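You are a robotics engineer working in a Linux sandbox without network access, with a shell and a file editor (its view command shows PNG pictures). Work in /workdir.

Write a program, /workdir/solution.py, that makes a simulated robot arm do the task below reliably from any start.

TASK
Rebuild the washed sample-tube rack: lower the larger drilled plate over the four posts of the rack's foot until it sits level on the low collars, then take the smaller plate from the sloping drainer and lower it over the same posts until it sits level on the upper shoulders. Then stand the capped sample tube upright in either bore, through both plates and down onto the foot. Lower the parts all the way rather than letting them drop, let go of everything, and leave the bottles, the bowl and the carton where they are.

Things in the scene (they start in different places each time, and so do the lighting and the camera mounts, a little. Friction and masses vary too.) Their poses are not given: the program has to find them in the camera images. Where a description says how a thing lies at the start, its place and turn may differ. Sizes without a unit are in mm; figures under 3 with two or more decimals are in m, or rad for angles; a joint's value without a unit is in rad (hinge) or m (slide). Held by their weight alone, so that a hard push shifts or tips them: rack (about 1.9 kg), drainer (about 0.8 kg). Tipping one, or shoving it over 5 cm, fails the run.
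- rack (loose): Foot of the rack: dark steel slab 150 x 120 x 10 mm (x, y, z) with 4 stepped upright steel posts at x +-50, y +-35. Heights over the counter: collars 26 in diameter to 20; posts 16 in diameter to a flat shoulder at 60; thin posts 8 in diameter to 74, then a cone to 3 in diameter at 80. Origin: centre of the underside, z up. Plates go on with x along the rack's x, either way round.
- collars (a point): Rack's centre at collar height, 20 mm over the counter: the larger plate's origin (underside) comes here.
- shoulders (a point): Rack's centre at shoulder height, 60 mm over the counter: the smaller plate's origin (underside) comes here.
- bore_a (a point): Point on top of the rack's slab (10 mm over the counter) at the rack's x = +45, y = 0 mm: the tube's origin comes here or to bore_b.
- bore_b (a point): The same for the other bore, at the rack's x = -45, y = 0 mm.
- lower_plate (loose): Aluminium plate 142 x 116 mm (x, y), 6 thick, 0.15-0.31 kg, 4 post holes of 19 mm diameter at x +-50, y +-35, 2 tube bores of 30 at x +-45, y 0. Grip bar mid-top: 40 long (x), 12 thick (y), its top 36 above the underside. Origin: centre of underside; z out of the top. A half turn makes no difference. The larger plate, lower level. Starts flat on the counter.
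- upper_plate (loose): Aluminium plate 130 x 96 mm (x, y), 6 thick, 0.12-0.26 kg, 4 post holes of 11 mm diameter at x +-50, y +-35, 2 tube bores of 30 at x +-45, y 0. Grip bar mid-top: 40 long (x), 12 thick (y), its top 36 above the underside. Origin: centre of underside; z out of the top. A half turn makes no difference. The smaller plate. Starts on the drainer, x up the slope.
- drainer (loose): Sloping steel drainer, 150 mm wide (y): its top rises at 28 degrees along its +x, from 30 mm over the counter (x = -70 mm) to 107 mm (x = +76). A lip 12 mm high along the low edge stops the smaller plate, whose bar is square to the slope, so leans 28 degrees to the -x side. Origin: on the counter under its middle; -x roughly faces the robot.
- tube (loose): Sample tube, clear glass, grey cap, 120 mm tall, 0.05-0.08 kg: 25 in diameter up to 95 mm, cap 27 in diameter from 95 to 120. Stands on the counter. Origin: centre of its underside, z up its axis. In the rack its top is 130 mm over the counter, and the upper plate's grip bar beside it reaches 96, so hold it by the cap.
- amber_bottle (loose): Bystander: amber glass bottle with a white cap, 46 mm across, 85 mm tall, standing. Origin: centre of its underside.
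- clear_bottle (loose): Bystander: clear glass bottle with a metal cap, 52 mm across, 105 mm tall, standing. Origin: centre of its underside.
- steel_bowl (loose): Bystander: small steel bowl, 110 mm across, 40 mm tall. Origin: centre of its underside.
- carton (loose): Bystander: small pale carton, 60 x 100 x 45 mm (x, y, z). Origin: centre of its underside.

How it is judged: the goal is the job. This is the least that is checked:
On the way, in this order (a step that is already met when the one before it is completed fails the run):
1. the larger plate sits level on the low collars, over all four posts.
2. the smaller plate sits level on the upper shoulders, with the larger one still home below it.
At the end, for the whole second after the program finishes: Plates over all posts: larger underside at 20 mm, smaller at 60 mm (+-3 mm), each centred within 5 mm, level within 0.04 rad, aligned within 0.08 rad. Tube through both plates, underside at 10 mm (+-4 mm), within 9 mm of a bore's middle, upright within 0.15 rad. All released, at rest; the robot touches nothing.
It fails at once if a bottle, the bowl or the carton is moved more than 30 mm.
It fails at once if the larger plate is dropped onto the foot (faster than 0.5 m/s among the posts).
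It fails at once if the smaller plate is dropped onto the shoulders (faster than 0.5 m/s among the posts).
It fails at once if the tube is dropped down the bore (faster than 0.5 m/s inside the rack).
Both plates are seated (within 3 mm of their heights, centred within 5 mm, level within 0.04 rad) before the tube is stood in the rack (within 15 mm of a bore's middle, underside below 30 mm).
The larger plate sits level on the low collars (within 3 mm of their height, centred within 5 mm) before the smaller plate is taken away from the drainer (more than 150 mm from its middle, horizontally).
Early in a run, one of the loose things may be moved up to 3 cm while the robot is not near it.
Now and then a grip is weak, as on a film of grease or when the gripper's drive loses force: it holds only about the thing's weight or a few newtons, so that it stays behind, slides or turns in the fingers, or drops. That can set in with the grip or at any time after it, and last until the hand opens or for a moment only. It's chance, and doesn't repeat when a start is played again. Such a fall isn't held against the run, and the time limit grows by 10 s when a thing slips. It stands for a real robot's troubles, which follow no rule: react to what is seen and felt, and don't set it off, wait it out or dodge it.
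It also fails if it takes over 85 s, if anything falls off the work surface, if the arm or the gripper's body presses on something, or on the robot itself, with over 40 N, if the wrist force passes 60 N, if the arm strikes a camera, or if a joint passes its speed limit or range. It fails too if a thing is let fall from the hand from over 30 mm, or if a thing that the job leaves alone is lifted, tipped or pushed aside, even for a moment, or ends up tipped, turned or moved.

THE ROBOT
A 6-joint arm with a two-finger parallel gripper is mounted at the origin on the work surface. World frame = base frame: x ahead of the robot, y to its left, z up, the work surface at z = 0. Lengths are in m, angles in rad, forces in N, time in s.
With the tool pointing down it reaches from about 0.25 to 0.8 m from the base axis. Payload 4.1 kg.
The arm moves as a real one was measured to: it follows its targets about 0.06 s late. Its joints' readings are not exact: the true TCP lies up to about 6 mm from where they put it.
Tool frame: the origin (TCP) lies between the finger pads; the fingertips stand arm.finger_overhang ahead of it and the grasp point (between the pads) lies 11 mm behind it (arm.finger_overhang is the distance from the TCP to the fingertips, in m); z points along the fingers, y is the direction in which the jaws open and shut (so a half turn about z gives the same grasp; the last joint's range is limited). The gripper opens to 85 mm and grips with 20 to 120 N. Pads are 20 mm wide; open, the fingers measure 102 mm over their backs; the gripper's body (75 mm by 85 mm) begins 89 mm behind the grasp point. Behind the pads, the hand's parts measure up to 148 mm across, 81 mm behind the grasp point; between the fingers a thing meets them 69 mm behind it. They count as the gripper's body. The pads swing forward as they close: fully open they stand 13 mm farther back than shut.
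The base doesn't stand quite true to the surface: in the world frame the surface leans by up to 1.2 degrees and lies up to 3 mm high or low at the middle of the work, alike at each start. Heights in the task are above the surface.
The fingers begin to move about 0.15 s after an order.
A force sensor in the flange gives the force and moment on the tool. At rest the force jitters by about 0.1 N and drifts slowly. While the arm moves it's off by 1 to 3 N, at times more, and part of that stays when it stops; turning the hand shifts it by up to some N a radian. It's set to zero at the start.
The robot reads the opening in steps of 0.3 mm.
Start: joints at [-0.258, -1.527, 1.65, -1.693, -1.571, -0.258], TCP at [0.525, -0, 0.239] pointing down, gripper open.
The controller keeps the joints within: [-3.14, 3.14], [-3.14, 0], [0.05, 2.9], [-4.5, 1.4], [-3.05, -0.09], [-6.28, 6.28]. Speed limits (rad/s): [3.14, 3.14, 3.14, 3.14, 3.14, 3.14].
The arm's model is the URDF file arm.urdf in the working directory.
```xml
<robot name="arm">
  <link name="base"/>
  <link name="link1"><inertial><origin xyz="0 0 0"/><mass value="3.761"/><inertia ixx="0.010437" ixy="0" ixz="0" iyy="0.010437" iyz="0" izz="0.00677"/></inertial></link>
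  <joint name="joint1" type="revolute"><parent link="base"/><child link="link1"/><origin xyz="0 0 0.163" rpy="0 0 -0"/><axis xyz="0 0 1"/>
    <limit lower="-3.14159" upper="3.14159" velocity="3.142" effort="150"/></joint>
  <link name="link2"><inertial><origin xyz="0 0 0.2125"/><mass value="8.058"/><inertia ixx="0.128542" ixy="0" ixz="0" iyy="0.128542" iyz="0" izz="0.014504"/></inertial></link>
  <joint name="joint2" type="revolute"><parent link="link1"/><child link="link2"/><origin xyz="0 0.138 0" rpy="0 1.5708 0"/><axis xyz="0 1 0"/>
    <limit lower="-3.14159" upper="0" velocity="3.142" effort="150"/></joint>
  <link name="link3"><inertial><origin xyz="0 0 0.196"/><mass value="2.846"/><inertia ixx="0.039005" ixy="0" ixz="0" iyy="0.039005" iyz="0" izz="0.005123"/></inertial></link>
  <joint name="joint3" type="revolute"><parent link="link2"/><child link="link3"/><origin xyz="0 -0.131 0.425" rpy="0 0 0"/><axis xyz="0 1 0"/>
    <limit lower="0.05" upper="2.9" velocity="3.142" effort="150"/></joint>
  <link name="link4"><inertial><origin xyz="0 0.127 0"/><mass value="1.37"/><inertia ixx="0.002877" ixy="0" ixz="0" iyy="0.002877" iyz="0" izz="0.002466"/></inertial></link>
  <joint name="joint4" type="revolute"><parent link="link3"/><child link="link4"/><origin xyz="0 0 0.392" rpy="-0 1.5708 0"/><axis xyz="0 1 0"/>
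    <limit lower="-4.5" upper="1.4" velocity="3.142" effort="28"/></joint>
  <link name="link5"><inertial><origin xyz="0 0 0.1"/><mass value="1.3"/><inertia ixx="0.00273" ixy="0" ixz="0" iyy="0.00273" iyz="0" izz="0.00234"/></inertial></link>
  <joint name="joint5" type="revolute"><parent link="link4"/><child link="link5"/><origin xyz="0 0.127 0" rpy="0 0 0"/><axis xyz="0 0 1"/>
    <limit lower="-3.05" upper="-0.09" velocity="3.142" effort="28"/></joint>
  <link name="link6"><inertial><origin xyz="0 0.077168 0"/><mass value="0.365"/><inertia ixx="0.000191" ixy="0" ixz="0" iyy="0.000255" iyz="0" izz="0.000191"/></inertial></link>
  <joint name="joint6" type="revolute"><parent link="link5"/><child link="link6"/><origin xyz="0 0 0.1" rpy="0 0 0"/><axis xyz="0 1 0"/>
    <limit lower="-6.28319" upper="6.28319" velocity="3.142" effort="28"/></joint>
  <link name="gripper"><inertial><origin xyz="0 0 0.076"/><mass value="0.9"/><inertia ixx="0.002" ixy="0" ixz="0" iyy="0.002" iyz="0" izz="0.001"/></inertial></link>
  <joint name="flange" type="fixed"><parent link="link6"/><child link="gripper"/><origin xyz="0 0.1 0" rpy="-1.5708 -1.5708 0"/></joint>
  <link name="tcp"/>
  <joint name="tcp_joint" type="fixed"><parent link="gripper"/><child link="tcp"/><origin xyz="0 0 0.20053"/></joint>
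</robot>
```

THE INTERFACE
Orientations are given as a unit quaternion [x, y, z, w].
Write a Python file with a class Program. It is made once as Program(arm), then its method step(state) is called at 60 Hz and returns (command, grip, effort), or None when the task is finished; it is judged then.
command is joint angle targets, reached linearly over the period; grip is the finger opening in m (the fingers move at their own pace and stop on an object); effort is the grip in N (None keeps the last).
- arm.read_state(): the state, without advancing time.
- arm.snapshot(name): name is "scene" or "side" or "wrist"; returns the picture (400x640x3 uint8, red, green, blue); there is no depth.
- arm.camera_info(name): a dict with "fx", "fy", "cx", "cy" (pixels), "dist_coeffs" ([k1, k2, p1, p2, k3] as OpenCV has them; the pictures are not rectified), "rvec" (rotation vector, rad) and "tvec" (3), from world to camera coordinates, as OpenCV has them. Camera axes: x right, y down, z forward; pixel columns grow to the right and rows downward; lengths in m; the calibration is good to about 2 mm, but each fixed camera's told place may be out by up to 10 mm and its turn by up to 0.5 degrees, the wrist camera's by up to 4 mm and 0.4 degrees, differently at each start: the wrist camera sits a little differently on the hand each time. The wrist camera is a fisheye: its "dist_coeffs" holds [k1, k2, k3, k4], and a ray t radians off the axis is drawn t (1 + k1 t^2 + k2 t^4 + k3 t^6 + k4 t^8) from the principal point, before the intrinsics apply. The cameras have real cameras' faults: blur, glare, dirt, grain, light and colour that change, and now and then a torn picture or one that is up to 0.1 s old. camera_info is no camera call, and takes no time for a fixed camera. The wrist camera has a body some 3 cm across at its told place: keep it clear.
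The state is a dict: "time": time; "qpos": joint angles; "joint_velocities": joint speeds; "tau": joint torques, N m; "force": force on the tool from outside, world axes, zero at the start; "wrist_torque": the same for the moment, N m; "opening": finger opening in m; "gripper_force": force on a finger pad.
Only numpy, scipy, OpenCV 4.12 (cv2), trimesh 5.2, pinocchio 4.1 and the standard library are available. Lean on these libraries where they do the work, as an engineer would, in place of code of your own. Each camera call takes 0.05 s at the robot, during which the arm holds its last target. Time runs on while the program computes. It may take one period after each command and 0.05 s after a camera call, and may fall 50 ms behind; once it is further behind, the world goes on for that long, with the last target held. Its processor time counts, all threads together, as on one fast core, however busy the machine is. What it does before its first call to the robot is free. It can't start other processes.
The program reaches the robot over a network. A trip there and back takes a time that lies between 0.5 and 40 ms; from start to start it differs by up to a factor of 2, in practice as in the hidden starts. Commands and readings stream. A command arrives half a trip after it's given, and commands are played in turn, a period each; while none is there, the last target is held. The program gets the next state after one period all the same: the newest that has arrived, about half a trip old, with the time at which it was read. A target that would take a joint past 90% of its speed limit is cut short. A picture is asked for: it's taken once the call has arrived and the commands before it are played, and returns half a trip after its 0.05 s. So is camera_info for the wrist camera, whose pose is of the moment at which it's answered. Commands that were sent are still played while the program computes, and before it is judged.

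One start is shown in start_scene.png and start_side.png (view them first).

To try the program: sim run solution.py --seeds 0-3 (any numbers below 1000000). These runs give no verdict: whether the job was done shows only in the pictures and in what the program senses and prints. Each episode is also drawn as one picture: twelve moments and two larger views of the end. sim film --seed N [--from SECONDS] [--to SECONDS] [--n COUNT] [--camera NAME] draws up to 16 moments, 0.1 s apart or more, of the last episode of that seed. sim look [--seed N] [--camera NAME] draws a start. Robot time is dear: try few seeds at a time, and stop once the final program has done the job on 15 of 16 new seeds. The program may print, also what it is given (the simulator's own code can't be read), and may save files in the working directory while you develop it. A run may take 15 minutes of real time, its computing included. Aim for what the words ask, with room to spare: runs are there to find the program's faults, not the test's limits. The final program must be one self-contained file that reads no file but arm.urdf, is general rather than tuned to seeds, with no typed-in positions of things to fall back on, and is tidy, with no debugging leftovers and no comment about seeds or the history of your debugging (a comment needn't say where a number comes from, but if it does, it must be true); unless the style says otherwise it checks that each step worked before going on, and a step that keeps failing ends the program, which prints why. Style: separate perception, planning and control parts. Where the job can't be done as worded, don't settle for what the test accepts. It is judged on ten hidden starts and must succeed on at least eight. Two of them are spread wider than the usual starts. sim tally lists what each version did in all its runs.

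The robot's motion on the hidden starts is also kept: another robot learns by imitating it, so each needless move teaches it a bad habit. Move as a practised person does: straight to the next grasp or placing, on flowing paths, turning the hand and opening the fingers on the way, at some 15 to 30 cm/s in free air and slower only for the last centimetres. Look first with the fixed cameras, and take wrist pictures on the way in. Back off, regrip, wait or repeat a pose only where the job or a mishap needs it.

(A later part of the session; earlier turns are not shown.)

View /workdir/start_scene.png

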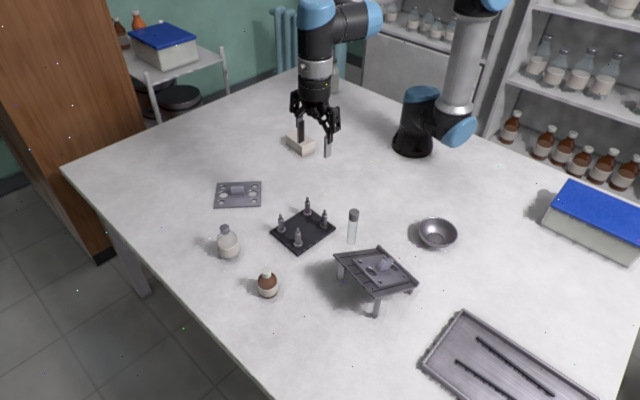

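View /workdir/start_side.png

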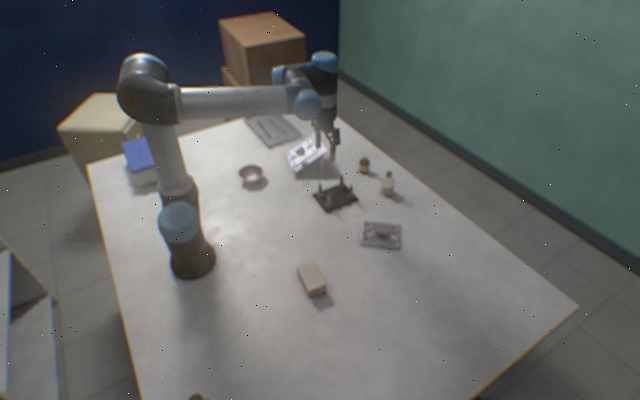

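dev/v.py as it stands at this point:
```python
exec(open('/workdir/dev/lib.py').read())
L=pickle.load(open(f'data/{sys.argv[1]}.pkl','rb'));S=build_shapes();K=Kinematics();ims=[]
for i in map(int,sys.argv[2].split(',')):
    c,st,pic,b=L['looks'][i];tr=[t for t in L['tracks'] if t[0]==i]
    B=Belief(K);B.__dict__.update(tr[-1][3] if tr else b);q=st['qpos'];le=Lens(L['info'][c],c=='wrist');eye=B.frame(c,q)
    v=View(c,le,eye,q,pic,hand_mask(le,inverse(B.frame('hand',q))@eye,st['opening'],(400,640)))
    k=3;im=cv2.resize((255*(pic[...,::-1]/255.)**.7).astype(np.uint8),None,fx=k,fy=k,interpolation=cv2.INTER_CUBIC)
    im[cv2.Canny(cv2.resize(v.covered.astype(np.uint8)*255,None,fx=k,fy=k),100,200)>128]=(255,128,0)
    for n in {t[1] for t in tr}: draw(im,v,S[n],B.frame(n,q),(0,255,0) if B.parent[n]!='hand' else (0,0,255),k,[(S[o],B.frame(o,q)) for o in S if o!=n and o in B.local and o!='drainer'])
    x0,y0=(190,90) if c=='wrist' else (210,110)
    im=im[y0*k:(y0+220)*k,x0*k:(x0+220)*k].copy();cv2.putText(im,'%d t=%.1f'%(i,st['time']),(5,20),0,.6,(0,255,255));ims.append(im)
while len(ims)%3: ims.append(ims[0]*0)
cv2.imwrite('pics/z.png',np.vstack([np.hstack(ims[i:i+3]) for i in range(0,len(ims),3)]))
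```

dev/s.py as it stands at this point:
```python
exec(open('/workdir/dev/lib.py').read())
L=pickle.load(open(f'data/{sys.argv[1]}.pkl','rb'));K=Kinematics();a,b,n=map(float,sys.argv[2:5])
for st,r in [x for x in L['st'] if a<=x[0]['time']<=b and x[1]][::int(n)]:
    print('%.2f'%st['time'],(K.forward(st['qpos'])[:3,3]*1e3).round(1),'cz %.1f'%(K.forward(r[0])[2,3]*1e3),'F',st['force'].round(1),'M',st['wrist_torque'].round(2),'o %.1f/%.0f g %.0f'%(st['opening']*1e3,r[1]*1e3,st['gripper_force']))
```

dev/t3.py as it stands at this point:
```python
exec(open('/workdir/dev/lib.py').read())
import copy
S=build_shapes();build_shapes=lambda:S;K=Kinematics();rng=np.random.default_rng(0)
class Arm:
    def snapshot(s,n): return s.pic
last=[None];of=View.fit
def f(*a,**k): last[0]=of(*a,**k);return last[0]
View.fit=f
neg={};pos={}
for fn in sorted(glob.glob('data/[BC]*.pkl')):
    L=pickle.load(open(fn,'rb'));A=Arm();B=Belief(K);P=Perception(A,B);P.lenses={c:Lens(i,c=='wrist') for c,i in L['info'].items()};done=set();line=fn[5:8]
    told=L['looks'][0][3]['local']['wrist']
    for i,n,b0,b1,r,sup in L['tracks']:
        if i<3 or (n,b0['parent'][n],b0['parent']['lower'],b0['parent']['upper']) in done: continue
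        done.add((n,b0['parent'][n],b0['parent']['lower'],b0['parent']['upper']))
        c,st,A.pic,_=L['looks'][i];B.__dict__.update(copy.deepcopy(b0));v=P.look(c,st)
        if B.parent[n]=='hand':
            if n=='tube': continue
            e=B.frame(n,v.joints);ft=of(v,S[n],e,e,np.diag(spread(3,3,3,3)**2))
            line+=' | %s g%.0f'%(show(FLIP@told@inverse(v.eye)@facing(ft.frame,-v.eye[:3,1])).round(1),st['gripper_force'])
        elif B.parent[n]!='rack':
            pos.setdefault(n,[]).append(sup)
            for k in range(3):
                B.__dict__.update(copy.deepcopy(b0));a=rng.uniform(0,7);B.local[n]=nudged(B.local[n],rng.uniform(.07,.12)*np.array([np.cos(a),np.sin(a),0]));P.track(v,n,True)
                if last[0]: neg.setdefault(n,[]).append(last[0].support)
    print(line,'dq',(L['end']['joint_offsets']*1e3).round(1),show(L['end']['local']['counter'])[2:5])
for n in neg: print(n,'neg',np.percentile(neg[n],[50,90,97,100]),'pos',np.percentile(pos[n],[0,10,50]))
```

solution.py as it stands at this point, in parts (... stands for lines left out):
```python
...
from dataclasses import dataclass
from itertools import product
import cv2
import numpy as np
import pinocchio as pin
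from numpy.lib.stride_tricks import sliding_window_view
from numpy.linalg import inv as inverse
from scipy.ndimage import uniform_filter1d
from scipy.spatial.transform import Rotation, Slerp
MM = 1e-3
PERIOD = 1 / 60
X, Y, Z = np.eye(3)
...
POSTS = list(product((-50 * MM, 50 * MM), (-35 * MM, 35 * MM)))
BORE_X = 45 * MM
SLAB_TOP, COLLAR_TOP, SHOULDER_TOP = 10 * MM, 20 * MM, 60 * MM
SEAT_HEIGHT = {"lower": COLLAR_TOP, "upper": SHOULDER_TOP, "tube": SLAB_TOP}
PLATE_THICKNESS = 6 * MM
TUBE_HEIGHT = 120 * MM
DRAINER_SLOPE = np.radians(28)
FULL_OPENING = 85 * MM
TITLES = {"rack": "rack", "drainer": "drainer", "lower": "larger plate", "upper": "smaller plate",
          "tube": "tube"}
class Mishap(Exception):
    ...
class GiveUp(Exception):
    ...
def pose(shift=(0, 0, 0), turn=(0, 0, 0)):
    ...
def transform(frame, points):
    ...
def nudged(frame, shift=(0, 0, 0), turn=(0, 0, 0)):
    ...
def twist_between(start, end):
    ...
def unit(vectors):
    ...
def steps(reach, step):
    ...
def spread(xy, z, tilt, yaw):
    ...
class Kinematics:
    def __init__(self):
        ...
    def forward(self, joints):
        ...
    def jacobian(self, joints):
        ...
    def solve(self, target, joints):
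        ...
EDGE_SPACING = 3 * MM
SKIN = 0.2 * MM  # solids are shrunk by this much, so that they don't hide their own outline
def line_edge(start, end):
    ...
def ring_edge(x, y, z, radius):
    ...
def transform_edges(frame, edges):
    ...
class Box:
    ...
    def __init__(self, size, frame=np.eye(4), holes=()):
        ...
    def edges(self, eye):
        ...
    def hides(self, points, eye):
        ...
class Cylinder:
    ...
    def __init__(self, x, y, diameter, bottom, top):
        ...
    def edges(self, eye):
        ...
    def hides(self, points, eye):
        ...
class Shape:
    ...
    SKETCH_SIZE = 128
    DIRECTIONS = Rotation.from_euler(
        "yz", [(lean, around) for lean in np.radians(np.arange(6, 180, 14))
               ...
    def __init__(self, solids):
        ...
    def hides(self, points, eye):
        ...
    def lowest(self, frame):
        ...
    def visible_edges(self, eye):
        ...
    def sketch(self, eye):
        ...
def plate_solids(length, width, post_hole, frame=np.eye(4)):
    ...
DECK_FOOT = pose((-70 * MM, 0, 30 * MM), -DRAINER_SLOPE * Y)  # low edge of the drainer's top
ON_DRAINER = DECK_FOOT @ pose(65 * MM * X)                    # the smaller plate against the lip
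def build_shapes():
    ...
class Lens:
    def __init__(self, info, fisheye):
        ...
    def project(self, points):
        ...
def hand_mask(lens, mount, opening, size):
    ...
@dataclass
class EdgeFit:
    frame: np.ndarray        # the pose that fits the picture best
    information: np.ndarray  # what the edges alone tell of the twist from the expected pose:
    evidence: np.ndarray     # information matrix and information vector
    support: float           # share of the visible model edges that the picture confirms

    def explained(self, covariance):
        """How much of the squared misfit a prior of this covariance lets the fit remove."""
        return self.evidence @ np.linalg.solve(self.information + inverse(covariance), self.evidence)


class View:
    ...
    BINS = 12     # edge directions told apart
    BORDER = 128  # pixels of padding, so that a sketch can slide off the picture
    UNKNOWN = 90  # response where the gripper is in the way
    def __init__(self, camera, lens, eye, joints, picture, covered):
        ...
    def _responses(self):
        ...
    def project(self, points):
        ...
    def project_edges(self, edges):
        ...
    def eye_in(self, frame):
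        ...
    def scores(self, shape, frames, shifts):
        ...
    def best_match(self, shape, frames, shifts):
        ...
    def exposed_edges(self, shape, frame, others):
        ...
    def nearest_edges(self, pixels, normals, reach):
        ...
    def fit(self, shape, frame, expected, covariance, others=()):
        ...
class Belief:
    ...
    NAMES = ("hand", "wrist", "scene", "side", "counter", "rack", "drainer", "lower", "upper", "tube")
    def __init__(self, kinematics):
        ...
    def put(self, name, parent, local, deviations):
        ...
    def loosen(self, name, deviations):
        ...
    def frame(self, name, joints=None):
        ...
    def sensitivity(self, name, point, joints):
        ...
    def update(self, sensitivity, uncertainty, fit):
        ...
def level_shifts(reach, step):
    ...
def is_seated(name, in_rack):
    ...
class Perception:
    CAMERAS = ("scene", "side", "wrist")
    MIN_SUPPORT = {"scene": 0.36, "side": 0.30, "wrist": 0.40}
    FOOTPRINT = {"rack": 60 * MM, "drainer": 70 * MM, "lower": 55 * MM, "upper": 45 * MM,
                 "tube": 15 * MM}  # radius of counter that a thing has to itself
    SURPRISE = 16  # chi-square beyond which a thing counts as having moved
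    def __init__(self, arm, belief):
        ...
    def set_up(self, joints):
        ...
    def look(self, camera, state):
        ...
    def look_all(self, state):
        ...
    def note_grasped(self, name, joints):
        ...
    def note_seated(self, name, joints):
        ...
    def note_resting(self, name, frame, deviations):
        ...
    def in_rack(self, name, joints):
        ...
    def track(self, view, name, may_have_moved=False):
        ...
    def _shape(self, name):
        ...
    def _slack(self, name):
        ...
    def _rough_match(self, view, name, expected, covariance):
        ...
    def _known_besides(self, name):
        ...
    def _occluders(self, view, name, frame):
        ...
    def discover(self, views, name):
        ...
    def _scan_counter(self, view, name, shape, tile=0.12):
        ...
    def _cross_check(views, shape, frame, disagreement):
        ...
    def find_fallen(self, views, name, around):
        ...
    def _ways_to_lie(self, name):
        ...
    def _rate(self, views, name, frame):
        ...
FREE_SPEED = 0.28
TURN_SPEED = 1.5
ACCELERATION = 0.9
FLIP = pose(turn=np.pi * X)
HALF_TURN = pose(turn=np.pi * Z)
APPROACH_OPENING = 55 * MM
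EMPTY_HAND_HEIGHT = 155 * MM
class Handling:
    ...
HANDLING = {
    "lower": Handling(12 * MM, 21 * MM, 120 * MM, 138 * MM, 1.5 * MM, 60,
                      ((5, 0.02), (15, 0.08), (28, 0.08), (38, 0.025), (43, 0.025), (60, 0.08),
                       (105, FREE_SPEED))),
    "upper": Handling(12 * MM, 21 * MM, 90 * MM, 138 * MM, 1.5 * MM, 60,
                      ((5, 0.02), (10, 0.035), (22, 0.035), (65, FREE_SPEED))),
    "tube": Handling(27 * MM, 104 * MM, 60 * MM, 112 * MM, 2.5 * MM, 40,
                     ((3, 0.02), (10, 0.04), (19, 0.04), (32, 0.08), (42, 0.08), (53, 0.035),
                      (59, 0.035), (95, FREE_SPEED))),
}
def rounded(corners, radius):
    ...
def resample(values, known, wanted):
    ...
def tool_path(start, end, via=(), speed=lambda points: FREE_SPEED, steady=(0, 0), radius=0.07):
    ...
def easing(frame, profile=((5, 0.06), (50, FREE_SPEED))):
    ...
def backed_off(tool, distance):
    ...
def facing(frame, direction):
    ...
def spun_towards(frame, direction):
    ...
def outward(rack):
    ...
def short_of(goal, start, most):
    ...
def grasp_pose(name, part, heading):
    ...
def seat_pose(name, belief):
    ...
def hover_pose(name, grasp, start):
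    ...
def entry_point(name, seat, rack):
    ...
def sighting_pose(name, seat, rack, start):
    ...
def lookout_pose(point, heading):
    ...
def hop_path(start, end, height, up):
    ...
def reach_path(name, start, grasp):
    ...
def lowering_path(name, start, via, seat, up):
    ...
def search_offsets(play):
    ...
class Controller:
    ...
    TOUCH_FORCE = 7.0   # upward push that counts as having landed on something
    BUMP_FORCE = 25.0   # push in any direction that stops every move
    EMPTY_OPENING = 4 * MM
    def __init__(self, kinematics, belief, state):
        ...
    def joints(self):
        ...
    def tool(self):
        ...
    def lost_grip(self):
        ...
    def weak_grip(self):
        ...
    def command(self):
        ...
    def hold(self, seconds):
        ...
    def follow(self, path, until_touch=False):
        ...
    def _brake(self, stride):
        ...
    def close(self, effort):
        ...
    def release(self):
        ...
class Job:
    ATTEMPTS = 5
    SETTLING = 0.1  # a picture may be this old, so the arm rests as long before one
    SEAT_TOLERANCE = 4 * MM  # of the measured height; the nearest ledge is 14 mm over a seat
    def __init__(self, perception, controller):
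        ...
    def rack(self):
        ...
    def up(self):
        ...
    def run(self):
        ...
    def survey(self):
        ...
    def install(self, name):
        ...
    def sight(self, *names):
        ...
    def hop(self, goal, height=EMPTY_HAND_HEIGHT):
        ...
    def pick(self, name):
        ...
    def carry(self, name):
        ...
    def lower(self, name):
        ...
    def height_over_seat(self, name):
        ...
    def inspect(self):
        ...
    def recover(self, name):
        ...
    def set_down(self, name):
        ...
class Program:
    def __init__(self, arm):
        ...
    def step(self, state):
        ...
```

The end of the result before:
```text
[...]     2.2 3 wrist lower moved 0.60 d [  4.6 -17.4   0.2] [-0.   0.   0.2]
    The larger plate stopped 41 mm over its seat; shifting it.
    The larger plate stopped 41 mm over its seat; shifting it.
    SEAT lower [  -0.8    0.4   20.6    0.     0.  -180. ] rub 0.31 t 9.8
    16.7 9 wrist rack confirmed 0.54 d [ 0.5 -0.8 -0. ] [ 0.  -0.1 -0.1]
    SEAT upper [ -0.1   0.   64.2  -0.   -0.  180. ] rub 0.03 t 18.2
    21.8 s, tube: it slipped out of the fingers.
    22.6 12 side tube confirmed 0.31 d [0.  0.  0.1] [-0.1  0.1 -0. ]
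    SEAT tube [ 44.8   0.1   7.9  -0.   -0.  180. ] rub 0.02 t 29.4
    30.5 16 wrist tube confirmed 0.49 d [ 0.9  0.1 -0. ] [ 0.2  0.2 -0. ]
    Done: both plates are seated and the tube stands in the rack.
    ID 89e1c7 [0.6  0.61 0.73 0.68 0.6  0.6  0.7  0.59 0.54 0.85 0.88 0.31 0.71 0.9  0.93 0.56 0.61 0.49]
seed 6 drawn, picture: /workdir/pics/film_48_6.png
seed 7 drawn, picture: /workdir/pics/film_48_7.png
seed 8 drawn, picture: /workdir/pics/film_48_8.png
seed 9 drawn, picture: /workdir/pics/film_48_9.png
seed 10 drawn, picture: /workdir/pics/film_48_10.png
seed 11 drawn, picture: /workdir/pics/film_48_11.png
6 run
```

```bash
cd /workdir; python3 dev/v.py D9 14,15,18,19,23,24; cp pics/z.png pics/a.png; python3 dev/v.py D11 13,14,16; python3 -c "
import cv2,numpy as np
cv2.imwrite('pics/z.png',cv2.resize(np.vstack([cv2.imread(f'pics/{n}.png') for n in 'az']),None,fx=.75,fy=.75,interpolation=cv2.INTER_AREA))"; python3 dev/s.py D9 18.3 20 5; echo; python3 dev/s.py D9 24.1 24.7 3; echo; python3 dev/s.py D11 20.6 22 4; echo; python3 dev/s.py D10 13.6 14.8 3
```

View /workdir/pics/z.png

View /workdir/pics/film_48_9.png

View /workdir/pics/film_48_11.png

```text
18.31 [501.5 -78.2 102. ] cz 101.7 F [-0.4  0.6  4.2] M [ 0.1   0.06 -0.01] o 23.9/0 g 42
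18.39 [501.4 -78.2 102.1] cz 103.2 F [-0.   0.3  1.1] M [ 0.03 -0.01 -0.  ] o 23.9/0 g 42
18.48 [501.1 -78.  103.4] cz 107.9 F [-0.1  0.4 -2.7] M [ 0.02 -0.   -0.01] o 23.9/0 g 42
18.56 [501.1 -78.  108. ] cz 114.7 F [-0.1  0.4 -1.5] M [ 0.02 -0.01 -0.01] o 23.9/0 g 42
18.64 [501.1 -77.9 115.1] cz 124.9 F [-0.9 -0.  -2.5] M [ 0.02 -0.02 -0.  ] o 23.9/0 g 42
18.73 [501.1 -77.7 125.5] cz 140.0 F [-0.   0.2 -2.1] M [ 0.03 -0.   -0.01] o 23.9/0 g 42
18.81 [501.1 -77.3 140.9] cz 160.7 F [-0.3 -0.4 -1.9] M [ 0.    0.04 -0.  ] o 23.9/0 g 42
18.89 [502.4 -75.9 161.7] cz 182.6 F [-0.6  0.5 -2. ] M [-0.08  0.11 -0.01] o 23.9/0 g 42
18.98 [507.9 -71.1 183.6] cz 200.3 F [-1.7 -0.2  0. ] M [-0.13  0.18 -0.01] o 23.9/0 g 42
19.06 [519.  -61.3 201.1] cz 210.1 F [-0.6 -1.8  0.5] M [-0.08  0.1   0.01] o 23.9/0 g 42
19.14 [533.7 -48.2 210.7] cz 213.1 F [-1.1 -0.9  1.4] M [ 0.06 -0.05  0.02] o 30.7/0 g 0
19.23 [546.6 -36.5 213.5] cz 213.3 F [-0.6 -0.1  0.1] M [ 0.13 -0.12  0.01] o 30.9/0 g 0
19.31 [555.2 -28.6 213.4] cz 213.1 F [1.  0.5 0.4] M [ 0.14 -0.13  0.01] o 30.9/0 g 0
19.39 [559.2 -24.9 213.1] cz 213.1 F [ 0.2  0.4 -0.3] M [ 0.1  -0.09  0.01] o 21.3/0 g 0
19.48 [560.  -24.3 213. ] cz 213.1 F [-0.2  0.2 -0.2] M [ 0.04 -0.02  0.01] o 8.9/0 g 0
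19.69 [560.  -24.4 213.1] cz 213.1 F [-0.4  0.1  0. ] M [ 0.02  0.   -0.  ] o 0.0/0 g 0
19.83 [560.  -24.4 213.1] cz 213.1 F [-0.6 -0.1 -0.2] M [ 0.02 -0.    0.  ] o 0.0/0 g 0
19.92 [560.  -24.4 213.1] cz 213.1 F [-0.3 -0.2 -0.1] M [ 0.03 -0.    0.01] o 0.0/55 g 0
20.00 [560.  -24.4 213.1] cz 213.1 F [-0.5  0.1 -0.2] M [ 0.03 -0.    0.01] o 0.0/55 g 0

24.10 [562.3  61.7 105.3] cz 85.4 F [-4.5 -0.8  2.5] M [1.11 0.17 0.05] o 54.9/55 g 0
24.15 [563.6  63.8  93.2] cz 71.7 F [-5.2 -1.1  2.3] M [1.15 0.16 0.06] o 54.9/55 g 0
24.20 [564.9  66.2  79.8] cz 57.9 F [-3.9 -0.9  1.7] M [1.22 0.17 0.07] o 54.9/55 g 0
24.25 [566.4  68.4  66. ] cz 44.4 F [-4.1 -0.3  1.3] M [1.28 0.17 0.06] o 54.9/55 g 0
24.30 [567.8  69.6  52.2] cz 32.1 F [-4.7  0.2  1.7] M [1.37 0.18 0.09] o 54.9/55 g 0
24.35 [569.3  68.7  39.1] cz 22.3 F [-3.4 -0.9  0.9] M [1.44 0.18 0.09] o 54.9/55 g 0
24.40 [570.5  65.8  27.7] cz 15.0 F [-3.5 -0.   0.6] M [1.44 0.18 0.09] o 54.9/55 g 0
24.45 [571.5  61.7  18.7] cz 9.7 F [-3.3 -0.6  0.3] M [1.38 0.17 0.07] o 54.9/55 g 0
24.50 [572.9  57.2  13. ] cz 12.6 F [-14.6  15.9  31.9] M [-2.04  0.47 -1.26] o 54.9/55 g 18
24.55 [573.1  55.8  12. ] cz 13.5 F [-3.6 -0.8  3.4] M [ 0.72 -0.06  0.14] o 54.9/55 g 1
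24.60 [572.5  56.9  12.6] cz 15.6 F [-3.6 -1.   1. ] M [1.31 0.2  0.04] o 54.9/55 g 0
24.65 [572.4  57.2  14.2] cz 18.7 F [-4.5 -0.9  1.6] M [1.31 0.18 0.06] o 54.9/55 g 0
24.70 [572.4  57.3  16.7] cz 22.5 F [-4.2 -0.8  1.1] M [1.28 0.19 0.06] o 54.9/55 g 0

20.60 [490.3  79.6  97. ] cz 96.1 F [-0.6 -0.3  0.2] M [ 0.03 -0.03 -0.  ] o 54.9/55 g 0
20.67 [490.2  79.6  96. ] cz 96.1 F [-1.1  0.1  0.4] M [ 0.02 -0.01 -0.  ] o 54.9/0 g 0
20.73 [490.3  79.6  96. ] cz 96.1 F [-1.1 -0.2  0.6] M [ 0.03 -0.    0.  ] o 54.9/0 g 0
20.80 [490.4  79.6  96. ] cz 96.1 F [-0.9  0.3  0.9] M [ 0.02 -0.02  0.  ] o 53.5/0 g 0
20.87 [490.4  79.6  96.1] cz 96.1 F [-0.9  0.3  0.5] M [ 0.03 -0.01  0.  ] o 44.1/0 g 0
20.93 [490.4  79.6  96.1] cz 96.1 F [-0.9 -0.1  1. ] M [ 0.02 -0.01  0.  ] o 34.2/0 g 0
21.00 [490.5  79.6  96.2] cz 96.1 F [-0.9  0.4 12.9] M [ 0.02  0.03 -0.  ] o 24.5/0 g 34
21.07 [490.6  79.6  96.4] cz 96.1 F [-1.8  0.7  5.4] M [ 0.07  0.13 -0.  ] o 23.9/0 g 41
21.13 [490.6  79.6  96.4] cz 96.6 F [-1.6  0.5  5.1] M [ 0.07  0.13 -0.  ] o 23.9/0 g 41
21.20 [490.4  79.6  96.6] cz 99.2 F [-0.5  0.5 -0.6] M [0.02 0.   0.  ] o 23.9/0 g 41
21.27 [490.2  79.7  98.2] cz 103.4 F [ 0.  -0.2 -0.8] M [ 0.04  0.01 -0.  ] o 26.1/0 g 11
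21.33 [490.2  79.7 101.9] cz 109.0 F [-0.  -0.1 -0.8] M [0.03 0.   0.  ] o 26.9/0 g 1
21.40 [490.2  79.8 107.1] cz 116.8 F [-0.5 -0.5 -0.7] M [ 0.02 -0.   -0.  ] o 26.9/0 g 1
21.47 [490.1  79.9 114.2] cz 127.6 F [ 0.2 -0.2 -1.6] M [0.02 0.01 0.  ] o 26.6/0 g 2
21.53 [490.1  80.1 123.9] cz 142.1 F [-0.5  0.1 -0.3] M [ 0.03  0.   -0.  ] o 21.5/0 g 0
21.60 [490.   80.2 137.2] cz 159.6 F [-0.2 -0.7 -2. ] M [ 0.05 -0.02  0.  ] o 5.4/0 g 0
21.67 [489.3  79.8 153.8] cz 172.4 F [-1.   0.6  0.1] M [ 0.05 -0.03 -0.  ] o 0.0/0 g 0
21.73 [488.2  78.9 169. ] cz 175.9 F [-0.9 -0.5  3. ] M [ 0.    0.01 -0.  ] o 0.0/0 g 0
21.80 [487.5  78.4 175.9] cz 175.9 F [-1.  -0.5  2.3] M [0.   0.02 0.01] o 0.0/55 g 0
21.87 [487.   78.4 176.4] cz 175.9 F [-0.9  0.   0.1] M [0.02 0.01 0.  ] o 0.0/55 g 0
21.93 [486.8  78.4 176.1] cz 175.9 F [-0.6  0.2 -0.1] M [ 0.02  0.   -0.  ] o 1.3/55 g 0
22.00 [486.8  78.4 175.9] cz 175.9 F [-1.1  0.3  0.5] M [ 0.03 -0.01  0.01] o 11.0/55 g 0

13.61 [531.  -86.  122.9] cz 112.7 F [ 0.3  0.4 -0.6] M [ 0.11 -0.08 -0.01] o 15.9/0 g 0
13.66 [531.4 -85.4 115.8] cz 108.2 F [ 0.1  0.6 -0.4] M [ 0.04 -0.04 -0.02] o 15.9/0 g 0
13.71 [531.5 -85.3 110.4] cz 104.9 F [-0.1  0.3 -0.4] M [ 0.02 -0.01 -0.01] o 15.9/0 g 0
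13.76 [531.6 -85.4 106.5] cz 102.3 F [-0.3 -0.1  0.1] M [ 0.01 -0.    0.  ] o 15.9/0 g 0
13.81 [531.6 -85.5 103.6] cz 100.3 F [-0.3 -0.3 -0.1] M [ 0.01  0.   -0.  ] o 11.3/0 g 0
13.86 [531.6 -85.6 101.3] cz 98.6 F [-0.3 -0.  -0.3] M [ 0.01 -0.   -0.01] o 3.8/0 g 0
13.91 [531.7 -85.7  99.5] cz 97.5 F [0.  0.9 3.7] M [ 0.01  0.1  -0.01] o 0.3/0 g 2
13.96 [532.3 -86.   99.1] cz 97.0 F [-5.   2.4 27.8] M [ 0.49  1.48 -0.04] o 0.0/0 g 14
14.01 [532.7 -86.1  99. ] cz 97.0 F [-7.5  3.6 33. ] M [ 0.8   2.19 -0.07] o 0.0/55 g 16
14.06 [532.7 -86.1  99.1] cz 97.0 F [-7.2  3.3 31. ] M [ 0.74  2.14 -0.09] o 0.0/55 g 15
14.11 [532.7 -86.1  99.1] cz 97.0 F [-6.6  3.3 29.8] M [ 0.69  1.99 -0.07] o 0.0/55 g 15
14.16 [532.7 -86.1  99.1] cz 97.0 F [-6.4  3.1 28.6] M [ 0.74  1.88 -0.07] o 0.5/55 g 14
14.21 [533.  -85.3  99. ] cz 97.0 F [ 0.2 18.8 32. ] M [4.86 0.05 0.  ] o 7.0/55 g 17
14.26 [533.4 -85.3  99.2] cz 97.1 F [ 1.2  8.8 24.6] M [ 2.07 -0.49  0.02] o 14.5/55 g 12
14.31 [533.3 -85.4  99.1] cz 98.0 F [ 1.4  9.8 20.4] M [ 2.16 -0.62  0.  ] o 22.1/55 g 10
14.36 [532.8 -85.3  98.9] cz 100.1 F [1.1 5.4 5.1] M [ 1.29 -0.51  0.01] o 29.6/55 g 3
14.41 [531.9 -85.4  99.2] cz 98.9 F [-1.9  0.3 -0.3] M [ 0.    0.13 -0.01] o 37.1/55 g 0
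14.46 [532.4 -85.4  99.4] cz 99.0 F [-0.2  0.  -0.4] M [ 0.04 -0.04 -0.01] o 44.7/55 g 0
14.51 [532.4 -85.3  99.1] cz 99.5 F [-0.4  0.4 -0.2] M [ 0.04 -0.   -0.01] o 52.2/55 g 0
14.56 [532.3 -85.3  99.1] cz 101.2 F [-0.4  0.5 -0.4] M [ 0.03 -0.01 -0.02] o 54.9/55 g 0
14.61 [532.3 -85.2 100.1] cz 104.0 F [-0.3  0.3 -1.3] M [ 0.03 -0.01 -0.01] o 54.9/55 g 0
14.66 [532.2 -85.2 102.2] cz 107.5 F [-0.3  0.5 -1. ] M [ 0.03 -0.02 -0.01] o 54.9/55 g 0
14.71 [532.1 -85.2 105.3] cz 111.9 F [-0.3  0.6 -1.2] M [ 0.03 -0.03 -0.01] o 54.9/55 g 0
14.76 [531.9 -85.1 109.2] cz 117.4 F [-0.   0.4 -1.3] M [ 0.02 -0.03 -0.02] o 54.9/55 g 0
```

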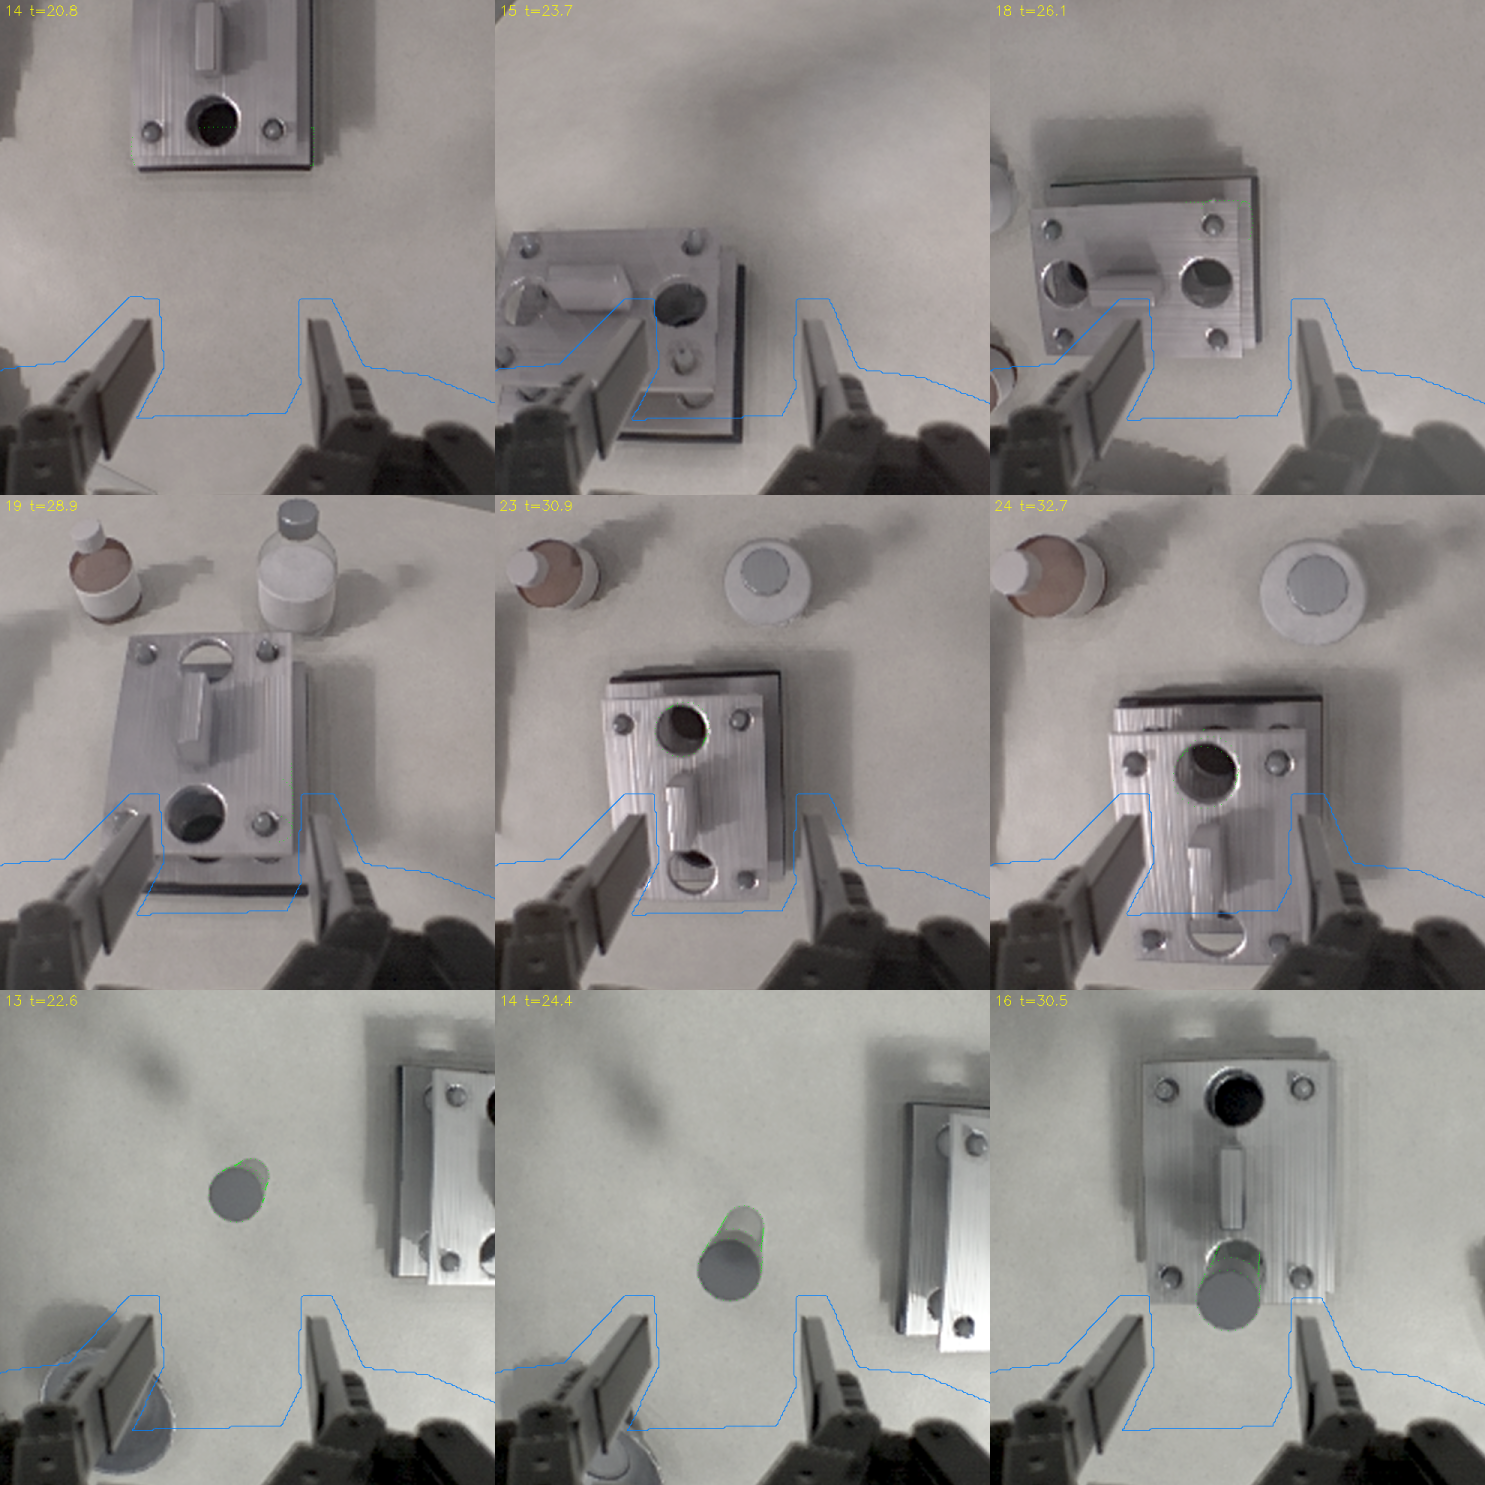

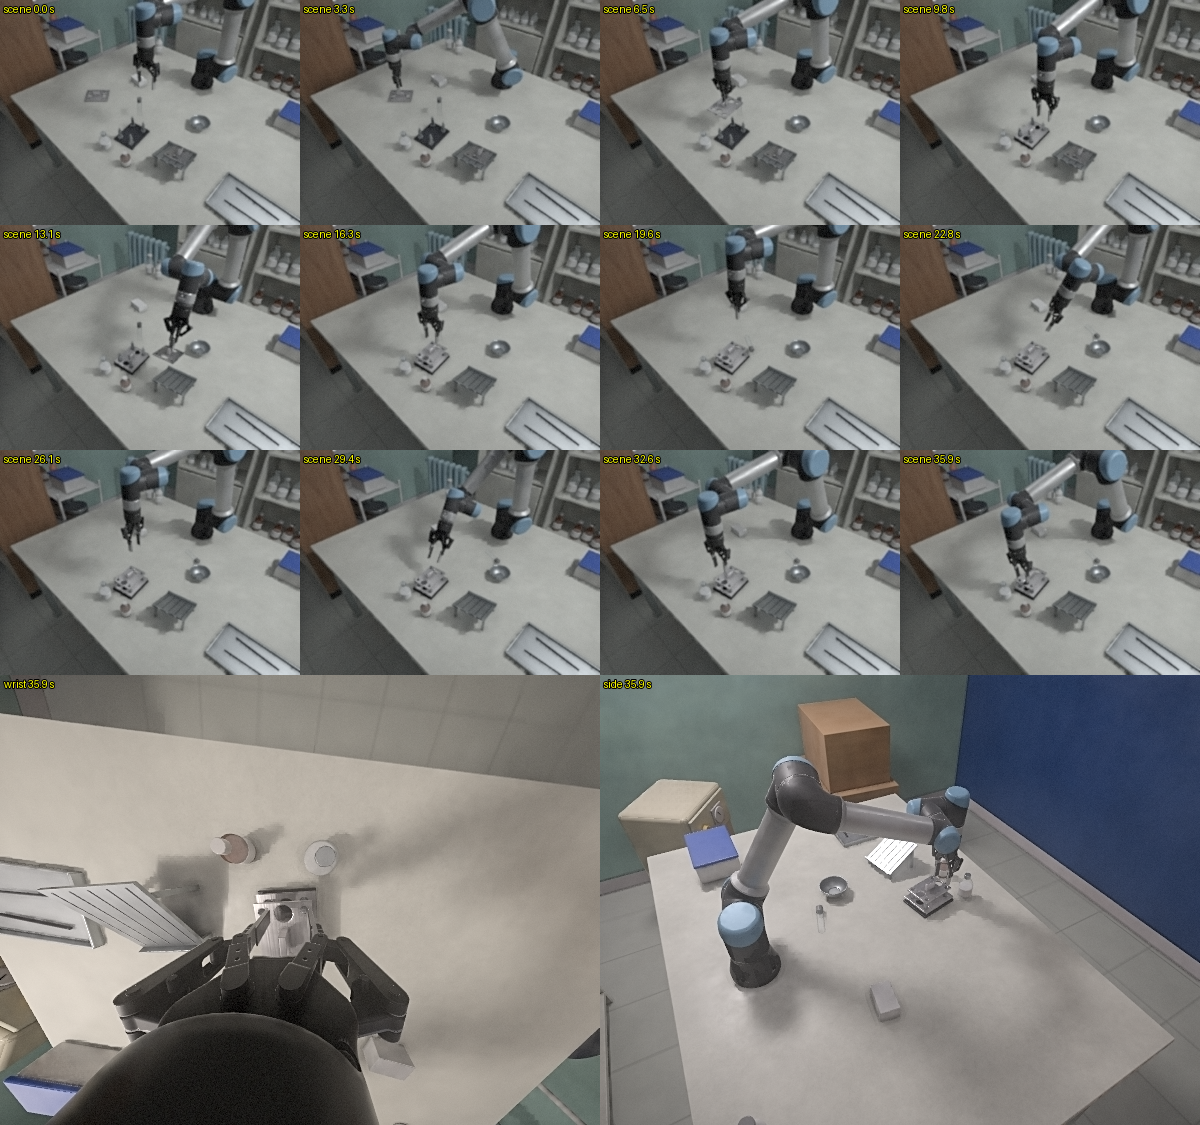

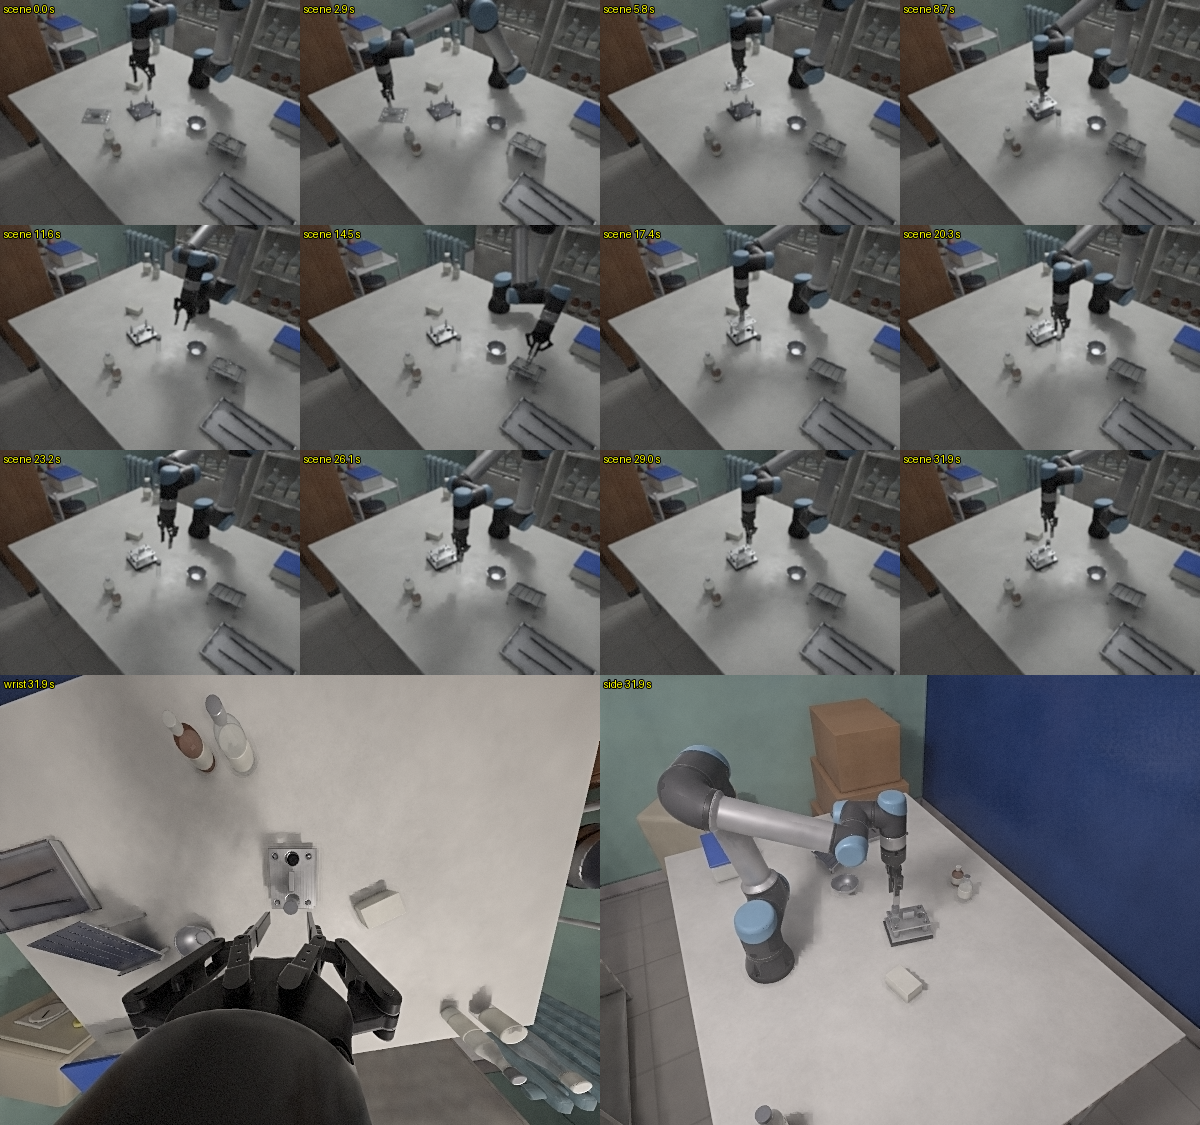

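```bash
cd /workdir; cat > dev/t5.py <<'E'
exec(open('/workdir/dev/lib.py').read())
from multiprocessing import Pool
S=build_shapes();build_shapes=lambda:S;K=Kinematics()
class Arm:
    def snapshot(s,n): return s.pic
    def camera_info(s,n): return s.info[n]
def run(a):
    fn,rot,fs=a
    L=pickle.load(open(fn,'rb'));A=Arm();A.info=L['info'];w=A.info['wrist'];w['fx']*=fs;w['fy']*=fs
    B=Belief(K);P=Perception(A,B);P.set_up(L['looks'][0][1]['qpos']);told=B.local['wrist'];B.put('wrist','hand',told,spread(2.5,2,rot,rot))
    st=[x for x in L['st'] if x[1]];gq=[st[j+20][0] for j in range(1,len(st)-20) if st[j-1][1][1]>0 and st[j][1][1]==0]
    chi=[0];ou=B.update
    def up(J,C,f): chi[0]+=min(20,f.explained(np.diag(spread(30,30,20,20)**2))-f.explained(C));ou(J,C,f)
    B.update=up;out=[]
    for i,n,b0,b1,r,sup in L['tracks']:
        c,s,A.pic,_=L['looks'][i]
        for m in TITLES:
            if m in b0['local'] and m not in B.local: B.put(m,b0['parent'][m],b0['local'][m],np.sqrt(np.diag(b0['covariance'])[B.slots[m]]))
            if m in B.local and B.parent[m]!=b0['parent'][m]:
                if b0['parent'][m]=='hand': P.note_grasped(m,[g for g in gq if g['time']<s['time']][-1]['qpos'])
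                else: B.put(m,'rack',b0['local'][m],np.sqrt(np.diag(b0['covariance'])[B.slots[m]]))
        P.track(P.look(c,s),n,i>2)
        if n=='rack' and B.parent.get('lower')=='hand':
            q=K.solve(seat_pose('lower',B),s['qpos'])-B.joint_offsets;out=K.forward(q)[:3,3]*1e3
    t=twist_between(told,B.local['wrist'])
    return np.r_[chi[0],t[:3]*1e3,np.degrees(t[3:]),B.joint_offsets*1e3,show(B.local['counter'])[2:5],out]
fs=[f for f in sorted(glob.glob('data/[BC]*.pkl')) if f[5:-4] not in('C6','C11','C15')]+['data/D6.pkl']
print([f[5:-4] for f in fs]);np.set_printoptions(precision=2);base=None
with Pool(4) as p:
  for rot,f in((.15,1),(.3,1),(1,1),(.3,.993),(.3,.986),(.3,1.007)):
    r=np.array(p.map(run,[(x,rot,f) for x in fs]));base=r if base is None else base
    print(rot,f,'mean',r[:,:-3].mean(0),'\n   sd',r[:,:-3].std(0),'\n   dy',(r-base)[:,-2],'d',(r-base)[:,-3:].mean(0))
E
python3 dev/t5.py
```

```text
['B0', 'B1', 'B2', 'B3', 'B4', 'B5', 'C10', 'C12', 'C13', 'C14', 'C7', 'C8', 'C9', 'D6']
0.15 1 mean [80.69  0.45  0.35 -2.51 -0.05 -0.07  0.01 -0.86 -1.79 -1.88  0.46 -1.22  0.55 -1.76 -0.95 -0.03] 
   sd [12.47  1.53  1.36  1.17  0.1   0.08  0.1   1.11  0.78  1.16  0.86  1.28  1.8   0.5   0.21  0.5 ] 
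   dy [0. 0. 0. 0. 0. 0. 0. 0. 0. 0. 0. 0. 0. 0.] d [0. 0. 0.]
0.3 1 mean [78.93  0.58  0.2  -2.33 -0.09 -0.16  0.03 -0.79 -1.83 -1.85  0.08 -0.77  0.4  -1.75 -0.94  0.04] 
   sd [13.67  1.41  1.35  0.84  0.2   0.18  0.17  0.92  0.97  1.29  0.89  1.21  1.51  0.51  0.21  0.44] 
   dy [-0.08 -0.22  0.5  -0.2  -0.23 -0.04  0.11 -0.22  0.21 -0.25  0.02 -0.27  0.04 -0.45] d [-0.11 -0.08  0.02]
1 1 mean [76.39  0.89  0.07 -2.23 -0.12 -0.3   0.06 -0.83 -1.78 -2.06 -0.33 -0.44  0.38 -1.73 -0.95  0.08] 
   sd [12.13  1.57  1.59  0.74  0.34  0.33  0.23  0.96  0.98  1.35  1.29  1.39  1.52  0.54  0.23  0.46] 
   dy [-0.1  -0.48  1.39 -0.39 -0.43  0.03  0.31 -0.58  0.48 -0.45  0.27 -0.65 -0.2  -0.49] d [-0.37 -0.09 -0.1 ]
0.3 0.993 mean [77.08  0.55  0.11 -1.68 -0.1  -0.21  0.02 -1.   -0.74 -1.51 -0.18 -1.14  0.39 -0.69 -0.93  0.09] 
   sd [12.59  1.34  1.4   0.76  0.21  0.15  0.17  0.89  0.98  1.03  0.76  1.38  1.43  0.6   0.24  0.46] 
   dy [-0.31 -0.03  0.37 -0.4  -0.25 -0.04  0.82 -0.74 -0.16 -0.1  -0.04 -0.12  0.22 -0.44] d [ 0.02 -0.09  0.86]
0.3 0.986 mean [80.37  0.34  0.04 -1.55 -0.13 -0.27  0.01 -1.31  0.52 -0.8  -0.46 -1.25  0.35  0.57 -0.97  0.12] 
   sd [10.82  1.49  1.45  0.83  0.24  0.12  0.18  1.04  0.93  1.2   1.13  1.52  1.55  0.44  0.21  0.42] 
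   dy [-0.51  0.07  0.27 -0.55 -0.43  0.06 -0.05 -1.13 -0.54 -0.13 -0.22  0.    0.43 -0.21] d [ 0.11 -0.21  1.76]
0.3 1.007 mean [82.22  0.72  0.24 -2.65 -0.07 -0.1   0.03 -0.61 -3.04 -2.52  0.54 -0.68  0.5  -3.07 -0.96 -0.06] 
   sd [14.71  1.6   1.33  1.17  0.2   0.19  0.18  0.98  0.84  1.31  1.03  1.19  1.64  0.64  0.23  0.48] 
   dy [ 0.15 -0.26  0.63  0.02 -0.07  0.1   0.29  0.24  0.6  -0.11  0.18 -0.4  -0.13 -0.21] d [-0.26  0.07 -0.96]
```

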